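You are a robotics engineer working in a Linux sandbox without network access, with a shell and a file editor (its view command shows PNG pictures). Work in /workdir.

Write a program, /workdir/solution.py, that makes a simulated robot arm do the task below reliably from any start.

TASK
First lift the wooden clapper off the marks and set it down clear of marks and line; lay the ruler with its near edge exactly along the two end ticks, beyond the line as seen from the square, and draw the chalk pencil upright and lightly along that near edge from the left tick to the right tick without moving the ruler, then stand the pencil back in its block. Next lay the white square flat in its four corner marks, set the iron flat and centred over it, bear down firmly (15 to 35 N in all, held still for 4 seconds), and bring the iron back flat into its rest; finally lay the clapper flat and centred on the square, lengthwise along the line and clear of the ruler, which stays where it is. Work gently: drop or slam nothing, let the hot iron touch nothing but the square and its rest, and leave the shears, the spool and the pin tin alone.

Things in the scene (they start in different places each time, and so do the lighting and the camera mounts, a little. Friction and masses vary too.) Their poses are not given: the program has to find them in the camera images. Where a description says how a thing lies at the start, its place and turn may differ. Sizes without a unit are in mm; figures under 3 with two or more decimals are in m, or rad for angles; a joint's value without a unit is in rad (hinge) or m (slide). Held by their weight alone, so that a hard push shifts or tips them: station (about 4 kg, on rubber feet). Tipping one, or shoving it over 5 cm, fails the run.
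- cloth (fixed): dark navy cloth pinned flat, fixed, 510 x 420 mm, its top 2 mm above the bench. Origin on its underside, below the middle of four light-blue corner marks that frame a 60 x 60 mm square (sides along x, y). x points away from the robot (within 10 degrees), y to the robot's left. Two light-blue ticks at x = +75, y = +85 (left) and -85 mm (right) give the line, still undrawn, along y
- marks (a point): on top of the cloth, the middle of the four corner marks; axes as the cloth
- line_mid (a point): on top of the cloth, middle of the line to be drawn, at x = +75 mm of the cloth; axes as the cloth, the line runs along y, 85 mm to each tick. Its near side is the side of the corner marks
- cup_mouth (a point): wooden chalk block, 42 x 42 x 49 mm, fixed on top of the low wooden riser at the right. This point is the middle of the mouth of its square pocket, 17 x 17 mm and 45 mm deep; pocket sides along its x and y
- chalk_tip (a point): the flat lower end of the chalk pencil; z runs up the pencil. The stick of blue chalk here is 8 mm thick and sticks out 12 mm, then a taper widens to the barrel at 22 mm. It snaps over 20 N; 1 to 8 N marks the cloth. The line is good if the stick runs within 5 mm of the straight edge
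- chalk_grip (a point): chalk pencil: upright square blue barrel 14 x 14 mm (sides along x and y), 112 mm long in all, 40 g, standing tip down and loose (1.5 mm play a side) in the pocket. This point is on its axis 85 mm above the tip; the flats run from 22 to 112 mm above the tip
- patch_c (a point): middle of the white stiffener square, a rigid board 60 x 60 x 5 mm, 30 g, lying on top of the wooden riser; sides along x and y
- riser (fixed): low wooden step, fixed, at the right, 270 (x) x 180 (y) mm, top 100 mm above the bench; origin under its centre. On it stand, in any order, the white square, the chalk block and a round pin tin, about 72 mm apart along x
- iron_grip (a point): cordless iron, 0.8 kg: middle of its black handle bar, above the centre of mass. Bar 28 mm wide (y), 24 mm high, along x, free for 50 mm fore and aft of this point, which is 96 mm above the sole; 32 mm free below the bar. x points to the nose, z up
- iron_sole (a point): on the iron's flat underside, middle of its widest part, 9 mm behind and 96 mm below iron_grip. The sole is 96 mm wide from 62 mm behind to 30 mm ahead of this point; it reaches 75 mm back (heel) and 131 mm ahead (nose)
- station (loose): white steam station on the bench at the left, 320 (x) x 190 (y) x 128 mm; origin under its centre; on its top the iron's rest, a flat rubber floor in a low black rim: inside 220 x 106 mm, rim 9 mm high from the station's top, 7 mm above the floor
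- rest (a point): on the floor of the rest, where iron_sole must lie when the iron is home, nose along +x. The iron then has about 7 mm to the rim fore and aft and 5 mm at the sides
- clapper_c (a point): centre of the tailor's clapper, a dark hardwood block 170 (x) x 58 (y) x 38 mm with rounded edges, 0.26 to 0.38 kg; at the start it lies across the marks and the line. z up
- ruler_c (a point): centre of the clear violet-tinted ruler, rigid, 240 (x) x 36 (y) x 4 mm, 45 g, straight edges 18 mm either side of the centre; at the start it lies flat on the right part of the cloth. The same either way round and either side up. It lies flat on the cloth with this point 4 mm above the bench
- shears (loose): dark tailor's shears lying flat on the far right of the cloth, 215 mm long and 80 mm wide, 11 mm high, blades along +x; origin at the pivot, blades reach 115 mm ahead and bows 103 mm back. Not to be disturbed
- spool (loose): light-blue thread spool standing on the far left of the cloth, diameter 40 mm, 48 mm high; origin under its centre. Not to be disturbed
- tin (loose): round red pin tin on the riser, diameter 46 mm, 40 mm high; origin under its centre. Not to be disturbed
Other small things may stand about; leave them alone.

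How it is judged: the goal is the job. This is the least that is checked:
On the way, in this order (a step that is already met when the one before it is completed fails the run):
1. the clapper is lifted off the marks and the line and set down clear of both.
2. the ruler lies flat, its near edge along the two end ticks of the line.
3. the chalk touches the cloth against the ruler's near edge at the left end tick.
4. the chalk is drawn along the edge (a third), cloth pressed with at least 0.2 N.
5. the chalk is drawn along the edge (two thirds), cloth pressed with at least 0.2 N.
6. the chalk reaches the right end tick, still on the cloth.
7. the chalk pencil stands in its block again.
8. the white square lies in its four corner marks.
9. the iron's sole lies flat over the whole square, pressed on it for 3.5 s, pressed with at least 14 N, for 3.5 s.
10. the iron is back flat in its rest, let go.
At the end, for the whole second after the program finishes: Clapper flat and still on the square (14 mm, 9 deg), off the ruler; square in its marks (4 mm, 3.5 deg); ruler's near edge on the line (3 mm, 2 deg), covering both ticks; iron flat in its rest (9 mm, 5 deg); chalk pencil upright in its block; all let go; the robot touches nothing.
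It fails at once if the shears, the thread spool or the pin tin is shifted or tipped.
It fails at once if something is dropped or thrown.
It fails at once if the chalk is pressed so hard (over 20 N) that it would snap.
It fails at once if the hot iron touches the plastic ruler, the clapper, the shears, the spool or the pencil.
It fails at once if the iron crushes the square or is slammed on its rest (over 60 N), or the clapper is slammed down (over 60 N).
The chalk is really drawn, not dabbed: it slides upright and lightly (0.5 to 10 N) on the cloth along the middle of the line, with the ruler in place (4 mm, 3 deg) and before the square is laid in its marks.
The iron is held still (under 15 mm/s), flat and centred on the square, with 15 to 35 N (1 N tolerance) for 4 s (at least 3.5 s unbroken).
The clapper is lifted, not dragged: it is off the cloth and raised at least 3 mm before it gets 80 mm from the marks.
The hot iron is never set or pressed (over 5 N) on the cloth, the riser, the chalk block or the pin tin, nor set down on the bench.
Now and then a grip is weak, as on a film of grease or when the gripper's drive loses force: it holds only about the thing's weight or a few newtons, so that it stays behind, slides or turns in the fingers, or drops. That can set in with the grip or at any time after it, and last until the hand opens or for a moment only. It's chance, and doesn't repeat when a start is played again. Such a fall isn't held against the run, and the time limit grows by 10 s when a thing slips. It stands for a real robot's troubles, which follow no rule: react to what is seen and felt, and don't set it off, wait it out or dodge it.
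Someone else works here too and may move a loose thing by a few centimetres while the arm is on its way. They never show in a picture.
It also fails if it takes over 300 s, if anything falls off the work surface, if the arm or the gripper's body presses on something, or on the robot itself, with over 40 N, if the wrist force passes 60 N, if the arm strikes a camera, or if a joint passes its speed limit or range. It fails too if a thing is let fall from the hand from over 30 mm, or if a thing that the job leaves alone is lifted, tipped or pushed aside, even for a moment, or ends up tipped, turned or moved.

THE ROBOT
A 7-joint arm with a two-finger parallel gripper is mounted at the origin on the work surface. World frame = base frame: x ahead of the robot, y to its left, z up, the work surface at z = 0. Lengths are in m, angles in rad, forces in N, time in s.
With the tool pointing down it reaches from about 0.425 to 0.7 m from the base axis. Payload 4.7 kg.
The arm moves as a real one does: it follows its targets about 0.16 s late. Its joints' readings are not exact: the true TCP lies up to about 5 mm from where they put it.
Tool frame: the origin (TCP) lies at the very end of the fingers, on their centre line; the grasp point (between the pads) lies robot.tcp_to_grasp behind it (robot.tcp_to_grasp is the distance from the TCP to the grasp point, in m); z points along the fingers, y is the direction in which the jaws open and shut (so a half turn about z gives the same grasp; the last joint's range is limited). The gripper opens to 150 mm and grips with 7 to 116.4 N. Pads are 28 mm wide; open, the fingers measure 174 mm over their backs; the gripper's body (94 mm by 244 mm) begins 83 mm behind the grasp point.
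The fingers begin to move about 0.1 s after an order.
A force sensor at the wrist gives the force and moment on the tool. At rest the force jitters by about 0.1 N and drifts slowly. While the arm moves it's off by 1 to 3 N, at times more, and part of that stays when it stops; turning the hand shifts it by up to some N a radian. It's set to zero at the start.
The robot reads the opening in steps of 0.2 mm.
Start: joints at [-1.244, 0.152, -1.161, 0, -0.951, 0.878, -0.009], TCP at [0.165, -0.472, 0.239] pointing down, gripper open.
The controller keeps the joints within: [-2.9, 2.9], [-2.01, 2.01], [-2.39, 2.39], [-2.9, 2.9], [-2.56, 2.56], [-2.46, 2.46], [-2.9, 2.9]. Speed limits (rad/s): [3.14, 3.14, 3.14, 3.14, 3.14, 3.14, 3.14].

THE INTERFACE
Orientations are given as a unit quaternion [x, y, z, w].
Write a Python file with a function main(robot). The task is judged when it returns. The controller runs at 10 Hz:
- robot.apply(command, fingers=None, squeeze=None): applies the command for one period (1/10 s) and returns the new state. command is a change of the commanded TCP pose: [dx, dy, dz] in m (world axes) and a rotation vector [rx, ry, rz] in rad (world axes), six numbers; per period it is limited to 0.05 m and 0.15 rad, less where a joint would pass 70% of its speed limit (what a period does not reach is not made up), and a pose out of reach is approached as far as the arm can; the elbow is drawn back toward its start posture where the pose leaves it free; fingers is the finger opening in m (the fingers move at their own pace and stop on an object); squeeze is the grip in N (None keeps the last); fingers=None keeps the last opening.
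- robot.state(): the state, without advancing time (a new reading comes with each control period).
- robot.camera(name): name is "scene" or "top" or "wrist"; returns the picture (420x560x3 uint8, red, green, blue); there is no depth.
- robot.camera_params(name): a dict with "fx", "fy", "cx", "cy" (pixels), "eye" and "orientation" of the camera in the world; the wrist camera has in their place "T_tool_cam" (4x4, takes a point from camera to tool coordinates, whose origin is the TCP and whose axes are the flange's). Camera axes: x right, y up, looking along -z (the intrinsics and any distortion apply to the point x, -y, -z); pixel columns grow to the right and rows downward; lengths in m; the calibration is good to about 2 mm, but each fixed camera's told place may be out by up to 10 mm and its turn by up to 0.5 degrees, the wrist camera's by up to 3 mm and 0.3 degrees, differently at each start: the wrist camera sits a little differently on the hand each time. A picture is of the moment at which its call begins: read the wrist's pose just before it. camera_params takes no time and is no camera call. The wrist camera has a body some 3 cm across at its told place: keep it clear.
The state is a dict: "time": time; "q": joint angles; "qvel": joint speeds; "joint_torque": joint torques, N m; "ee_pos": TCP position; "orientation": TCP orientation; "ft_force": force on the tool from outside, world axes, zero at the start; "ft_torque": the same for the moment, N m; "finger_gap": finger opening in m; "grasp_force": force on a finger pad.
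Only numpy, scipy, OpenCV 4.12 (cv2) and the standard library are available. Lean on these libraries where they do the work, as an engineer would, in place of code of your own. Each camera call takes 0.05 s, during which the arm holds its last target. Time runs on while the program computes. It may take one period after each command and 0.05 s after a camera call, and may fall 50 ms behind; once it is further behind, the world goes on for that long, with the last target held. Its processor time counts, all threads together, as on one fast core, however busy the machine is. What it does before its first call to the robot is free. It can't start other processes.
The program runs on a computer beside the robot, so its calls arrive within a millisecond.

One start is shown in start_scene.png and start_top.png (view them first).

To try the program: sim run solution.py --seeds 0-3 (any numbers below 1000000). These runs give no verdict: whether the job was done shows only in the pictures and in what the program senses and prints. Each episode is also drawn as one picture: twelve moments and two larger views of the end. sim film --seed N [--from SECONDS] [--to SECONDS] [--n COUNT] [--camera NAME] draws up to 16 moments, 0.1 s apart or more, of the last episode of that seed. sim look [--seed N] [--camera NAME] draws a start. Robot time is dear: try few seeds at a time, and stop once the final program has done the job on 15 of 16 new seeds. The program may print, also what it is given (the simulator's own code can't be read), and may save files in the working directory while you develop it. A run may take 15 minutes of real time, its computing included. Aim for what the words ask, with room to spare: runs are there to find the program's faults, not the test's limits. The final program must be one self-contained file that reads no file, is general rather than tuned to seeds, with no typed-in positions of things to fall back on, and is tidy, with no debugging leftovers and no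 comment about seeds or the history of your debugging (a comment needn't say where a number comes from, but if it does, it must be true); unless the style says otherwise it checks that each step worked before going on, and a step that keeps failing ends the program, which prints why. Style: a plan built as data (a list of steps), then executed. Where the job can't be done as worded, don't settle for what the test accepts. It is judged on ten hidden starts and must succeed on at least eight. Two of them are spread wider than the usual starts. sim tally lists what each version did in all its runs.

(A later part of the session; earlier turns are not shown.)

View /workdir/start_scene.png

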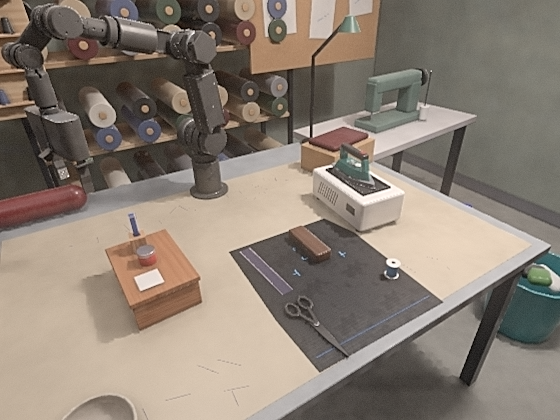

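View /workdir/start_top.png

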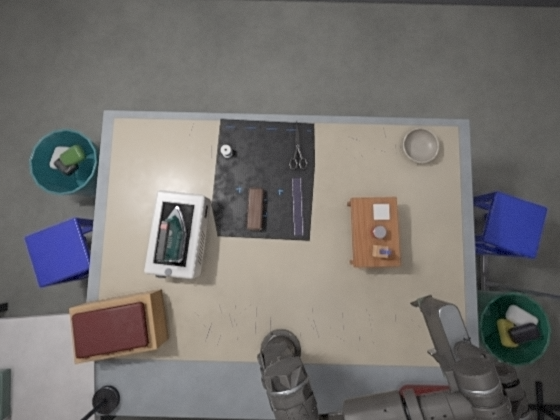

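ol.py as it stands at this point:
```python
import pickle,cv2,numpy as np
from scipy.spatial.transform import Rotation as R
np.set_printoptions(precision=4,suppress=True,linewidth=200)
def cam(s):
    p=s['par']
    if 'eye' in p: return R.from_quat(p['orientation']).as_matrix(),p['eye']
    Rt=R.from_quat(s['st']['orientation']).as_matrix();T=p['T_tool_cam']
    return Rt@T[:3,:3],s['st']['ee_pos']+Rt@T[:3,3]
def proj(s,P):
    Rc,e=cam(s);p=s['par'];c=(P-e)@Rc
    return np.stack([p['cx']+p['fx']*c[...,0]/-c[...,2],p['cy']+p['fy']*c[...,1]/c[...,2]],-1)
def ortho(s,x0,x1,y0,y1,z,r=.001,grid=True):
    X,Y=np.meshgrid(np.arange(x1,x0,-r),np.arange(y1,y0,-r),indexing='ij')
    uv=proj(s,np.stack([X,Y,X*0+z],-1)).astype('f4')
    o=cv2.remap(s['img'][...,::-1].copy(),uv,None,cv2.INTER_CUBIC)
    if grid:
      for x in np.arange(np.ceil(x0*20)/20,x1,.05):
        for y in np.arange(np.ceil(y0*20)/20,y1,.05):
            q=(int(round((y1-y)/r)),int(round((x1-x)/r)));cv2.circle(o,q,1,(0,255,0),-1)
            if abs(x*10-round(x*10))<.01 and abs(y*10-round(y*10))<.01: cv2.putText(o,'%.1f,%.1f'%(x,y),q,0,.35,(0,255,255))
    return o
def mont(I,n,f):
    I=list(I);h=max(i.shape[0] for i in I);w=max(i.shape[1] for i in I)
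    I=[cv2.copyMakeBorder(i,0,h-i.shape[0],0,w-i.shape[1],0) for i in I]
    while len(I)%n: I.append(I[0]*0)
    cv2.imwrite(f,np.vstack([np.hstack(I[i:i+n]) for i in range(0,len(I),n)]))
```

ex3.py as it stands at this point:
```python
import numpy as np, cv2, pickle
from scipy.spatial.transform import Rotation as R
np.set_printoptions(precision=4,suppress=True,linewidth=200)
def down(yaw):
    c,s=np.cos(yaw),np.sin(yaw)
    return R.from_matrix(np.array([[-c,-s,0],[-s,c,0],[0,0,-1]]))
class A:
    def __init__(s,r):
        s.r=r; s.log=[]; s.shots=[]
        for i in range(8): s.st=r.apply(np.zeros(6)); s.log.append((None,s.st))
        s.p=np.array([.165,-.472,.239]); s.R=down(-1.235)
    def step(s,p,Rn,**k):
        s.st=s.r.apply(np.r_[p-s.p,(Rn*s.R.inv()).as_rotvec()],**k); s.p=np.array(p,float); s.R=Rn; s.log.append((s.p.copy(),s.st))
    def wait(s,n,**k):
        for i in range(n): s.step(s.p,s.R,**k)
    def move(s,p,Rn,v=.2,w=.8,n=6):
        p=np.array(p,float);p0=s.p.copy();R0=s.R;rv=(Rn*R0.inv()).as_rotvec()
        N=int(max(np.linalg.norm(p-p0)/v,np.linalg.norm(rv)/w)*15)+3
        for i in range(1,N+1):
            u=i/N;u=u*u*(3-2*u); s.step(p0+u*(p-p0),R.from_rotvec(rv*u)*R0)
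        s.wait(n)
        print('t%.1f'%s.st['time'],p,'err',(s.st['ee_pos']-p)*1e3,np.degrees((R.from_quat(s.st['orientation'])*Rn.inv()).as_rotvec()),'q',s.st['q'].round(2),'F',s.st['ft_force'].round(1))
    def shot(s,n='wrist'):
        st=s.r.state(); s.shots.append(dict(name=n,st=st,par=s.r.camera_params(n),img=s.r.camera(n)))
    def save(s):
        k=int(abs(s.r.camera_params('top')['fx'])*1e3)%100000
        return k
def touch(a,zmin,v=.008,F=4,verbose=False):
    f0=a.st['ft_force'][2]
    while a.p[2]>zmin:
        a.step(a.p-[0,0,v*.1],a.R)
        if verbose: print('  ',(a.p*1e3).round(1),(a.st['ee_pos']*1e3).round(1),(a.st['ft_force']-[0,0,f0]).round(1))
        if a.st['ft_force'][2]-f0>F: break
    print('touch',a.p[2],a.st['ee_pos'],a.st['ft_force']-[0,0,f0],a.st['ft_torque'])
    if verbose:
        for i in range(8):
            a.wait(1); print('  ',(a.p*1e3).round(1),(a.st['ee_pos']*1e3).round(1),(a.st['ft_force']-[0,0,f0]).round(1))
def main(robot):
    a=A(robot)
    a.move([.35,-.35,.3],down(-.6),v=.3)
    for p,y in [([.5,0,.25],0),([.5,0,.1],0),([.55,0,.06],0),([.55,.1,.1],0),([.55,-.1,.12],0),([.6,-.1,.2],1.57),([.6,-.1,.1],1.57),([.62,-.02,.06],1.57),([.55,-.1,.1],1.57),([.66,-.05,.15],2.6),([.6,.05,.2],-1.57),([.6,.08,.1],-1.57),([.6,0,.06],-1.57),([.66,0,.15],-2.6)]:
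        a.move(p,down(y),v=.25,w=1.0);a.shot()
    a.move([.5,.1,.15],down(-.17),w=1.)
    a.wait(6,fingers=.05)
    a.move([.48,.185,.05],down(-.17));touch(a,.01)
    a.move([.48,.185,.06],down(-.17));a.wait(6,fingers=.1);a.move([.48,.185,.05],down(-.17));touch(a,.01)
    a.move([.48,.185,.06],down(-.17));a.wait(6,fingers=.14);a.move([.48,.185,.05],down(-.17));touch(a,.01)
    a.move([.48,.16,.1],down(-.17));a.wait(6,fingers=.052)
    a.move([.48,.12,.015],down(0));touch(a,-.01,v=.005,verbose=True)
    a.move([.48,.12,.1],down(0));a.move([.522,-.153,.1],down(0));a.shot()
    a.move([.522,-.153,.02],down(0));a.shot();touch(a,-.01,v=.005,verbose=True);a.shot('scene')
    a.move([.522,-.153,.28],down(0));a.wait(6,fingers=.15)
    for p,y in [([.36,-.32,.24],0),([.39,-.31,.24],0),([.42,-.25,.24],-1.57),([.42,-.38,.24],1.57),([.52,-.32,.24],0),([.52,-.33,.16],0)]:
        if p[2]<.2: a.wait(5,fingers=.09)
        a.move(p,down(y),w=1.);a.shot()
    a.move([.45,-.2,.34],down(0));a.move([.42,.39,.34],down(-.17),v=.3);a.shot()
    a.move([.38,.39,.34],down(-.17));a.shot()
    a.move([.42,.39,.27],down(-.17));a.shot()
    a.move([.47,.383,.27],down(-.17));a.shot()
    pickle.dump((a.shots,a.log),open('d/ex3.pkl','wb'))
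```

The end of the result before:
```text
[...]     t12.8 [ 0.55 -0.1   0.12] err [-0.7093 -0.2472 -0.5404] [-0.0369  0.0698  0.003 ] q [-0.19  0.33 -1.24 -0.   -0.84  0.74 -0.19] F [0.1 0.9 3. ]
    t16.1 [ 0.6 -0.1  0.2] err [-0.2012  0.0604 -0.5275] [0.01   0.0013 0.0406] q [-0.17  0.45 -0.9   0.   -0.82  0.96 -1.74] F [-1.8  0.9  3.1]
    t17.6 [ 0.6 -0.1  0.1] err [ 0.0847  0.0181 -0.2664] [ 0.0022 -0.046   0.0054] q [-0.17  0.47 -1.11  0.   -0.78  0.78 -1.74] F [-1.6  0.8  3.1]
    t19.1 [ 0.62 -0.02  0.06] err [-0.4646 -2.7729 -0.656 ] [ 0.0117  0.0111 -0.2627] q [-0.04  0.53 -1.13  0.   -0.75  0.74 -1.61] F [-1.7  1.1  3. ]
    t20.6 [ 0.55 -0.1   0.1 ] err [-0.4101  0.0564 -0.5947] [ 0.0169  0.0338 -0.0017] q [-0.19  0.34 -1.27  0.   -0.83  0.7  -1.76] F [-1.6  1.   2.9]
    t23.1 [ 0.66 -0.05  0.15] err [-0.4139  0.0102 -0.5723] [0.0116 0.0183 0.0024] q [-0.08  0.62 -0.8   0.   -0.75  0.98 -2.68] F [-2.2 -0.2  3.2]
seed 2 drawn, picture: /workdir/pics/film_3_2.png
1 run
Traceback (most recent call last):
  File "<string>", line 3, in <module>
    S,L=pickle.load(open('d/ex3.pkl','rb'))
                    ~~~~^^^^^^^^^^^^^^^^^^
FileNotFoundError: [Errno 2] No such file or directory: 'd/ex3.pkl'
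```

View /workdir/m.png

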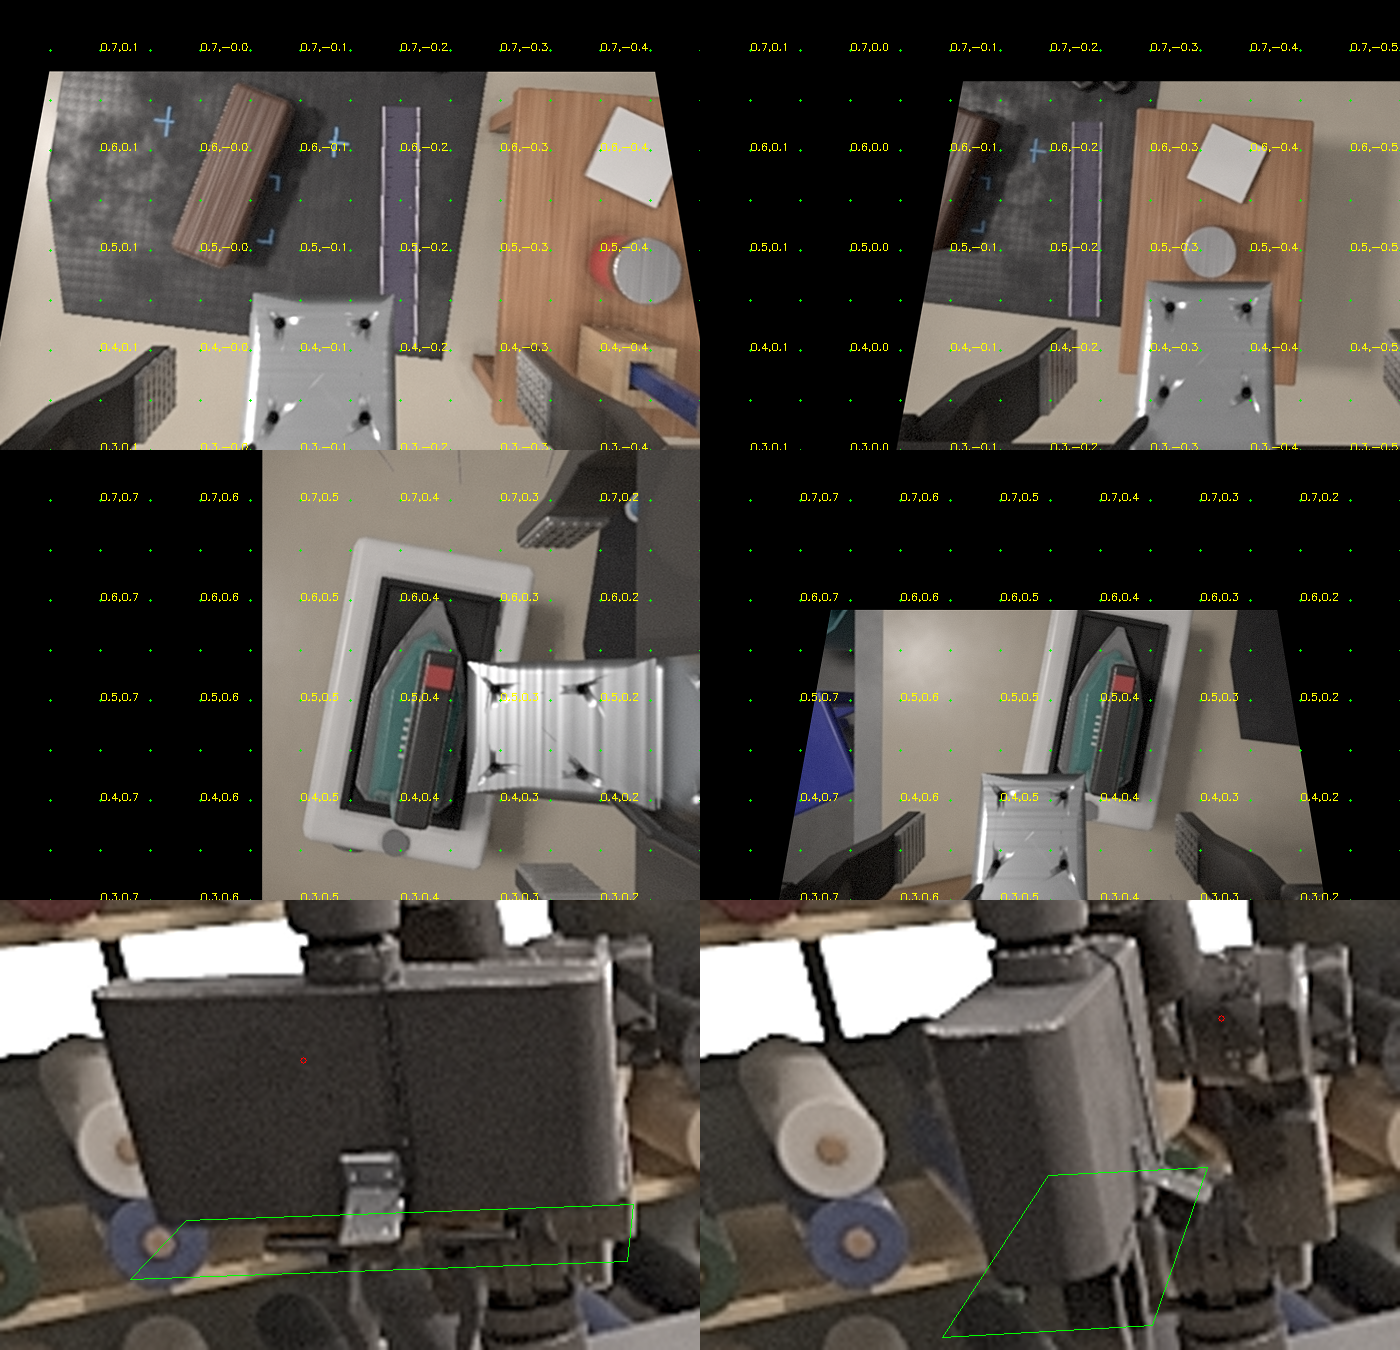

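```bash
cd /workdir; sed -i 's/(\[.66,-.05,.15\],2.6),/([.66,-.05,.15],2.6),([.55,0,.18],0),/; s/(\[.66,0,.15\],-2.6)\]/([.66,0,.15],-2.6),([.55,0,.16],-1.)]/; s/(\[.42,-.38,.24\],1.57)/([.40,-.31,.24],0),([.42,-.38,.24],1.57)/' ex3.py
sim run ex3.py --seeds 2; python3 -c "
from ol import *
S,L=pickle.load(open('d/ex3.pkl','rb'))
W=[s['img'][...,::-1] for s in S if s['name']=='wrist']
mont([w[:330] for w in W[16:]],3,'m.png')"
```

View /workdir/m.png

```text
seed 2: ran (113.21 s, 0.11 s of it while the program computed)
  peaks (forces smoothed over 0.04 s; joint_speed as a share of its limit): {'wrist_N': 12.15, 'joint_speed': 0.32}
  printed:
    t2.8 [ 0.35 -0.35  0.3 ] err [-0.0659  0.3353 -0.5318] [0.0191 0.0097 0.1159] q [-0.79  0.16 -1.01  0.   -0.97  1.   -0.2 ] F [0.2 0.3 3. ]
    t6.0 [0.5  0.   0.25] err [-0.2146 -0.68   -0.4745] [-0.0468 -0.0065 -0.0374] q [-0.01  0.15 -1.13 -0.   -0.95  0.9  -0.01] F [-0.   0.8  3.1]
    t7.8 [0.5 0.  0.1] err [-0.0397  0.1397 -0.3242] [ 0.0105 -0.0311  0.0142] q [-0.01  0.18 -1.46  0.   -0.87  0.63 -0.01] F [-0.1  0.9  3.1]
    t9.1 [0.55 0.   0.06] err [ 0.2242  0.1286 -0.4534] [ 0.0096 -0.0858  0.0086] q [-0.01  0.34 -1.37  0.   -0.8   0.63 -0.01] F [0.1 0.8 3. ]
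    t10.7 [0.55 0.1  0.1 ] err [-0.351   0.5976  0.1846] [ 0.058  -0.0366  0.0363] q [ 0.17  0.33 -1.28  0.   -0.82  0.71  0.17] F [0.2 0.8 3. ]
    t12.8 [ 0.55 -0.1   0.12] err [-0.7093 -0.2472 -0.5404] [-0.0369  0.0698  0.003 ] q [-0.19  0.33 -1.24 -0.   -0.84  0.74 -0.19] F [0.1 0.9 3. ]
    t16.1 [ 0.6 -0.1  0.2] err [-0.2012  0.0604 -0.5275] [0.01   0.0013 0.0406] q [-0.17  0.45 -0.9   0.   -0.82  0.96 -1.74] F [-1.8  0.9  3.1]
    t17.6 [ 0.6 -0.1  0.1] err [ 0.0847  0.0181 -0.2664] [ 0.0022 -0.046   0.0054] q [-0.17  0.47 -1.11  0.   -0.78  0.78 -1.74] F [-1.6  0.8  3.1]
    t19.1 [ 0.62 -0.02  0.06] err [-0.4646 -2.7729 -0.656 ] [ 0.0117  0.0111 -0.2627] q [-0.04  0.53 -1.13  0.   -0.75  0.74 -1.61] F [-1.7  1.1  3. ]
    t20.6 [ 0.55 -0.1   0.1 ] err [-0.4101  0.0564 -0.5947] [ 0.0169  0.0338 -0.0017] q [-0.19  0.34 -1.27  0.   -0.83  0.7  -1.76] F [-1.6  1.   2.9]
    t23.1 [ 0.66 -0.05  0.15] err [-0.4139  0.0102 -0.5723] [0.0116 0.0183 0.0024] q [-0.08  0.62 -0.8   0.   -0.75  0.98 -2.68] F [-2.2 -0.2  3.2]
    t27.9 [0.55 0.   0.18] err [-0.1835  0.0205 -0.451 ] [ 0.01   -0.0057 -0.0578] q [-0.01  0.29 -1.15  0.   -0.88  0.83 -0.01] F [0.1 0.7 3.2]
    t31.1 [0.6  0.05 0.2 ] err [-0.3838  0.0021 -0.5934] [ 0.0094  0.0156 -0.0003] q [ 0.08  0.44 -0.93  0.   -0.83  0.95  1.65] F [-0.1 -0.8  3.1]
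    t32.7 [0.6  0.08 0.1 ] err [-0.2619  2.3143 -0.2806] [ 0.016  -0.0421  0.2152] q [ 0.13  0.46 -1.12  0.   -0.79  0.78  1.69] F [-0.3 -0.9  3.2]
    t34.1 [0.6  0.   0.06] err [-0.0942  0.629  -0.3874] [-0.0821 -0.0207  0.1391] q [-0.01  0.47 -1.2  -0.   -0.77  0.7   1.56] F [-0.1 -1.   3.2]
    t36.6 [0.66 0.   0.15] err [-0.385  -0.5166 -0.8075] [-0.0043  0.0287 -0.0414] q [-0.01  0.61 -0.81 -0.   -0.75  0.97  2.59] F [-1.2 -1.2  2.9]
    t40.0 [0.55 0.   0.16] err [-0.1256  0.3293 -0.4206] [-0.0046 -0.0113  0.1331] q [-0.01  0.29 -1.19 -0.   -0.87  0.79  0.99] F [ 0.5 -0.2  3. ]
    t42.1 [0.5  0.1  0.15] err [-0.3644  0.4911 -0.5063] [0.0547 0.0129 0.0275] q [ 0.19  0.18 -1.33  0.   -0.9   0.73  0.36] F [-0.1  0.7  3.1]
    t44.5 [0.48  0.185 0.05 ] err [ 0.0418 -0.337  -0.3953] [ 0.0066 -0.0241 -0.0389] q [ 0.36  0.25 -1.49 -0.   -0.82  0.58  0.53] F [0.1 0.8 3.1]
    touch 0.01719999999999998 [0.4802 0.1852 0.0188] [-1.4089 -0.6307  6.004 ] [0.4199 0.1835 0.1661]
    t49.8 [0.48  0.185 0.06 ] err [-0.3714 -0.0569 -0.6789] [-0.008   0.0174  0.0069] q [ 0.36  0.24 -1.48 -0.   -0.83  0.59  0.53] F [0.2 0.8 2.8]
    t51.3 [0.48  0.185 0.05 ] err [-0.196   0.0038 -0.1339] [ 0.0012 -0.0082  0.0067] q [ 0.36  0.25 -1.49 -0.   -0.82  0.58  0.53] F [0.1 0.9 3.1]
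    touch 0.01719999999999998 [0.4802 0.1852 0.0188] [-1.5386 -0.4783  6.2714] [0.4291 0.1846 0.1632]
    t56.6 [0.48  0.185 0.06 ] err [-0.3671 -0.0777 -0.6815] [-0.0085  0.0178  0.0044] q [ 0.36  0.24 -1.48 -0.   -0.82  0.59  0.53] F [0.1 0.8 2.9]
    t58.1 [0.48  0.185 0.05 ] err [-0.1811 -0.0069 -0.1297] [ 0.0018 -0.0097  0.0042] q [ 0.36  0.25 -1.49 -0.   -0.82  0.58  0.53] F [0.1 0.9 3.2]
    touch 0.02759999999999996 [0.48   0.1847 0.0293] [-1.8393 -0.8814  6.583 ] [0.4042 0.2793 0.2226]
    t62.3 [0.48 0.16 0.1 ] err [ 0.1896 -1.7951 -0.6651] [-0.0105  0.0227 -0.2015] q [ 0.31  0.19 -1.44 -0.   -0.86  0.65  0.48] F [0.1 0.7 2.7]
    t64.5 [0.48  0.12  0.015] err [ 0.3807 -2.1436 -0.3498] [ 0.0013 -0.0128 -0.2482] q [ 0.23  0.23 -1.6  -0.   -0.8   0.51  0.24] F [0.2 1.  3.1]
       [480.  120.   14.5] [480.2 118.7  14.6] [0.  0.8 0.1]
       [480. 120.  14.] [479.9 119.3  14.2] [0.2 0.9 0. ]
       [480.  120.   13.5] [479.6 119.7  13.8] [-0.1  0.9  0.2]
       [480. 120.  13.] [479.9 119.9  13.3] [0.1 1.  0.1]
       [480.  120.   12.5] [479.8 120.   12.8] [ 0.   0.8 -0.1]
       [480. 120.  12.] [479.8 120.   12.3] [ 0.1  1.  -0.1]
       [480.  120.   11.5] [479.8 120.   11.8] [-0.2  0.9 -0.1]
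       [480. 120.  11.] [479.8 120.   11.3] [ 0.1  1.  -0.2]
       [480.  120.   10.5] [479.8 120.   10.8] [-0.2  1.   0.1]
       [480. 120.  10.] [479.8 120.   10.3] [-0.1  0.9 -0.3]
       [480.  120.    9.5] [479.8 120.    9.8] [-0.1  0.8 -0.2]
       [480. 120.   9.] [479.8 120.    9.3] [-0.1  0.9 -0.1]
       [480.  120.    8.5] [479.7 120.    8.8] [-0.1  1.1 -0. ]
       [480. 120.   8.] [479.8 120.    8.3] [ 0.   0.8 -0.2]
       [480.  120.    7.5] [479.8 120.    7.8] [ 0.2  0.9 -0.4]
       [480. 120.   7.] [479.7 120.    7.3] [ 0.1  1.1 -0.3]
       [480.  120.    6.5] [479.8 120.    6.8] [ 0.   1.  -0.2]
       [480. 120.   6.] [479.7 120.    6.3] [ 0.2  1.1 -0. ]
       [480.  120.    5.5] [479.8 120.    5.8] [ 0.   0.9 -0. ]
       [480. 120.   5.] [479.8 120.    5.3] [-0.   1.  -0.1]
       [480.  120.    4.5] [479.8 120.    4.8] [ 0.1  1.2 -0. ]
       [480. 120.   4.] [479.8 120.    4.3] [-0.1  1.  -0. ]
       [480.  120.    3.5] [479.7 120.    3.8] [0.  1.1 0.2]
       [480. 120.   3.] [479.7 120.    3.3] [-0.   0.9 -0.1]
       [480.  120.    2.5] [479.7 120.    2.8] [-0.1  1.1 -0.1]
       [480. 120.   2.] [479.7 120.    2.3] [ 0.1  1.2 -0.1]
       [480.  120.    1.5] [479.7 120.    1.8] [-0.1  1.  -0. ]
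       [480. 120.   1.] [479.8 120.    1.3] [ 0.2  0.8 -0. ]
       [480.  120.    0.5] [479.8 120.    0.8] [ 0.2  1.  -0.1]
       [480. 120.  -0.] [479.8 120.    0.3] [-0.2  1.2 -0.1]
       [480.  120.   -0.5] [479.7 120.   -0.2] [ 0.1  0.9 -0.1]
       [480. 120.  -1.] [479.8 120.   -0.5] [-0.3  0.9  1.8]
       [480.  120.   -1.5] [479.9 120.   -0.6] [-0.6  0.7  4.4]
    touch -0.0015000000000000104 [ 0.4799  0.12   -0.0006] [-0.6299  0.6853  4.4246] [-0.2616  0.1566 -0.0038]
       [480.  120.   -1.5] [480.  120.   -0.7] [-0.9  0.7  6.7]
       [480.  120.   -1.5] [480.1 120.   -0.7] [-1.2  0.5  7.2]
       [480.  120.   -1.5] [480.1 120.   -0.7] [-1.1  0.4  7.5]
       [480.  120.   -1.5] [480.1 120.   -0.7] [-1.1  0.6  7.6]
       [480.  120.   -1.5] [480.1 120.   -0.7] [-1.2  0.5  7.6]
       [480.  120.   -1.5] [480.1 120.   -0.7] [-1.3  0.6  7.8]
       [480.  120.   -1.5] [480.1 120.   -0.7] [-1.1  0.4  7.9]
       [480.  120.   -1.5] [480.1 120.   -0.7] [-1.3  0.3  7.9]
    t70.2 [0.48 0.12 0.1 ] err [-0.4219 -0.0519 -0.6502] [-0.0084  0.0284  0.0057] q [ 0.24  0.16 -1.48 -0.   -0.87  0.64  0.24] F [-0.2  1.   3. ]
    t73.1 [ 0.522 -0.153  0.1  ] err [-0.2024 -0.0892 -0.4443] [-0.0028 -0.0014  0.0005] q [-0.29  0.29 -1.33 -0.   -0.83  0.69 -0.29] F [0.1 1.1 3.1]
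    t74.5 [ 0.522 -0.153  0.02 ] err [-0.1304 -0.1022 -0.3323] [-0.0067 -0.0153  0.0014] q [-0.29  0.35 -1.44 -0.   -0.77  0.57 -0.29] F [-0.1  1.   3.2]
       [ 522.  -153.    19.5] [ 521.8 -153.1   19.6] [0.1 1.  0.1]
       [ 522. -153.   19.] [ 521.7 -153.1   19.2] [ 0.2  1.1 -0.1]
       [ 522.  -153.    18.5] [ 521.6 -153.    18.7] [-0.1  1.  -0.1]
       [ 522. -153.   18.] [ 521.7 -153.    18.3] [-0.3  1.   0.2]
       [ 522.  -153.    17.5] [ 521.9 -153.1   17.8] [-0.   1.1  0.2]
       [ 522. -153.   17.] [ 521.8 -153.1   17.3] [ 0.1  1.  -0. ]
       [ 522.  -153.    16.5] [ 521.8 -153.1   16.8] [-0.   1.   0.1]
       [ 522. -153.   16.] [ 521.8 -153.1   16.3] [-0.1  1.  -0.1]
       [ 522.  -153.    15.5] [ 521.8 -153.1   15.8] [-0.2  0.9 -0.1]
       [ 522. -153.   15.] [ 521.8 -153.1   15.3] [-0.2  1.1  0.1]
       [ 522.  -153.    14.5] [ 521.8 -153.1   14.8] [-0.1  1.  -0.1]
       [ 522. -153.   14.] [ 521.8 -153.1   14.3] [-0.3  0.9 -0.1]
       [ 522.  -153.    13.5] [ 521.8 -153.1   13.8] [0.  0.8 0.1]
       [ 522. -153.   13.] [ 521.8 -153.1   13.3] [-0.   0.8  0.1]
       [ 522.  -153.    12.5] [ 521.8 -153.1   12.8] [0.1 0.9 0.1]
       [ 522. -153.   12.] [ 521.8 -153.1   12.3] [-0.   1.   0.1]
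       [ 522.  -153.    11.5] [ 521.8 -153.1   11.8] [-0.   0.9  0.1]
       [ 522. -153.   11.] [ 521.8 -153.1   11.3] [0.2 1.  0.2]
       [ 522.  -153.    10.5] [ 521.8 -153.1   10.8] [-0.1  0.9  0.1]
       [ 522. -153.   10.] [ 521.8 -153.1   10.3] [0.  0.8 0.2]
       [ 522.  -153.     9.5] [ 521.8 -153.1    9.8] [-0.   1.1 -0. ]
       [ 522. -153.    9.] [ 521.8 -153.1    9.3] [-0.1  1.  -0.1]
       [ 522.  -153.     8.5] [ 521.8 -153.1    8.8] [-0.1  0.9 -0.1]
       [ 522. -153.    8.] [ 521.8 -153.1    8.3] [ 0.   0.9 -0.1]
       [ 522.  -153.     7.5] [ 521.8 -153.1    7.8] [-0.1  1.  -0.2]
       [ 522. -153.    7.] [ 521.8 -153.1    7.3] [0.1 1.  0. ]
       [ 522.  -153.     6.5] [ 521.8 -153.1    6.8] [0.1 1.  0. ]
       [ 522. -153.    6.] [ 521.8 -153.1    6.3] [ 0.1  0.9 -0.1]
       [ 522.  -153.     5.5] [ 521.8 -153.1    5.8] [0.1 1.  0.1]
       [ 522. -153.    5.] [ 521.8 -153.1    5.3] [ 0.2  1.  -0.1]
       [ 522.  -153.     4.5] [ 521.8 -153.1    4.8] [0.2 0.9 0. ]
       [ 522. -153.    4.] [ 521.8 -153.1    4.3] [ 0.3  1.  -0.1]
       [ 522.  -153.     3.5] [ 521.8 -153.1    3.8] [ 0.1  0.9 -0. ]
       [ 522. -153.    3.] [ 521.8 -153.1    3.3] [ 0.1  1.  -0.1]
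       [ 522.  -153.     2.5] [ 521.8 -153.1    3.2] [-0.2  1.2  2.8]
       [ 522. -153.    2.] [ 522.1 -153.1    3.2] [-0.6  1.4  5.3]
    touch 0.0019999999999999896 [ 0.5221 -0.1531  0.0032] [-0.616   1.3965  5.254 ] [-0.07    0.2788 -0.0624]
       [ 522. -153.    2.] [ 522.1 -153.1    3.1] [-1.2  1.8  7.5]
       [ 522. -153.    2.] [ 522.1 -153.1    3.1] [-1.3  2.   8.1]
       [ 522. -153.    2.] [ 522.1 -153.1    3.1] [-1.5  1.8  8.3]
       [ 522. -153.    2.] [ 522.1 -153.1    3.1] [-1.5  1.8  8.4]
       [ 522. -153.    2.] [ 522.1 -153.1    3.1] [-1.5  1.7  8.4]
       [ 522. -153.    2.] [ 522.1 -153.1    3.1] [-1.4  1.9  8.5]
       [ 522. -153.    2.] [ 522.1 -153.1    3.1] [-1.3  1.9  8.3]
       [ 522. -153.    2.] [ 522.1 -153.1    3.1] [-1.4  1.9  8.4]
    t82.0 [ 0.522 -0.153  0.28 ] err [-0.5738  0.0348 -0.6551] [ 0.0133  0.0535 -0.0003] q [-0.29  0.29 -0.92 -0.   -0.91  1.03 -0.29] F [0.3 0.9 3. ]
    t85.2 [ 0.36 -0.32  0.24] err [-0.0546  0.1344 -0.4675] [ 0.0307 -0.0335 -0.0016] q [-0.74  0.1  -1.21  0.   -0.97  0.86 -0.74] F [0.3 1.1 3. ]
    t86.3 [ 0.39 -0.31  0.24] err [-1.1047 -0.9969 -0.5241] [ 0.0034  0.009  -0.1128] q [-0.68  0.15 -1.16 -0.   -0.95  0.88 -0.68] F [0.2 0.8 3. ]
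    t89.5 [ 0.42 -0.25  0.24] err [-0.119  -0.1273 -0.3599] [-0.0082 -0.0121 -0.0449] q [-0.55  0.12 -1.19 -0.   -0.96  0.87  1.02] F [ 0.  -0.7  3.1]
    t92.8 [ 0.4  -0.31  0.24] err [-0.3654  0.0224 -0.6236] [0.0083 0.0129 0.1039] q [-0.67  0.17 -1.14 -0.   -0.95  0.89 -0.67] F [0.1 1.2 3.2]
    t96.0 [ 0.42 -0.38  0.24] err [-0.2242 -0.054  -0.4984] [-0.0003  0.0012  0.0028] q [-0.74  0.34 -0.95 -0.   -0.88  0.97 -2.31] F [-1.9  1.   3. ]
    t99.3 [ 0.52 -0.32  0.24] err [-0.1614 -0.1211 -0.4479] [-0.0054 -0.0063 -0.1087] q [-0.56  0.47 -0.79 -0.   -0.82  1.06 -0.56] F [-0.1  0.9  3.1]
    t101.3 [ 0.52 -0.33  0.16] err [ 0.373  -0.4945  1.3491] [-0.1227 -0.1883 -0.003 ] q [-0.57  0.47 -0.97 -0.   -0.79  0.9  -0.57] F [0.5 0.8 3.3]
    t104.0 [ 0.45 -0.2   0.34] err [-0.3267  0.184  -0.628 ] [0.0122 0.0332 0.0211] q [-0.43  0.18 -0.89 -0.   -0.97  1.1  -0.43] F [0.1 0.8 2.9]
    t107.8 [0.42 0.39 0.34] err [ 0.1088 -0.0666 -0.0925] [ 0.0335 -0.0398 -0.025 ] q [ 0.74  0.42 -0.63 -0.   -0.84  1.25  0.91] F [0.2 0.9 3. ]
    t109.0 [0.38 0.39 0.34] err [ 0.7559 -1.1039 -0.5531] [-0.0168  0.0128 -0.1001] q [ 0.79  0.33 -0.74 -0.   -0.88  1.2   0.96] F [0.2 0.8 3. ]
    t110.5 [0.42 0.39 0.27] err [ 0.1891  0.1466 -0.3466] [ 0.0441 -0.0509 -0.0132] q [ 0.74  0.37 -0.86 -0.   -0.85  1.07  0.91] F [0.2 0.7 2.9]
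    t111.8 [0.47  0.383 0.27 ] err [-0.1985  0.1352 -0.4223] [ 0.03   -0.0178  0.0184] q [ 0.68  0.47 -0.73  0.   -0.81  1.13  0.85] F [0.  1.  2.7]
seed 2 drawn, picture: /workdir/pics/film_4_2.png
1 run
```

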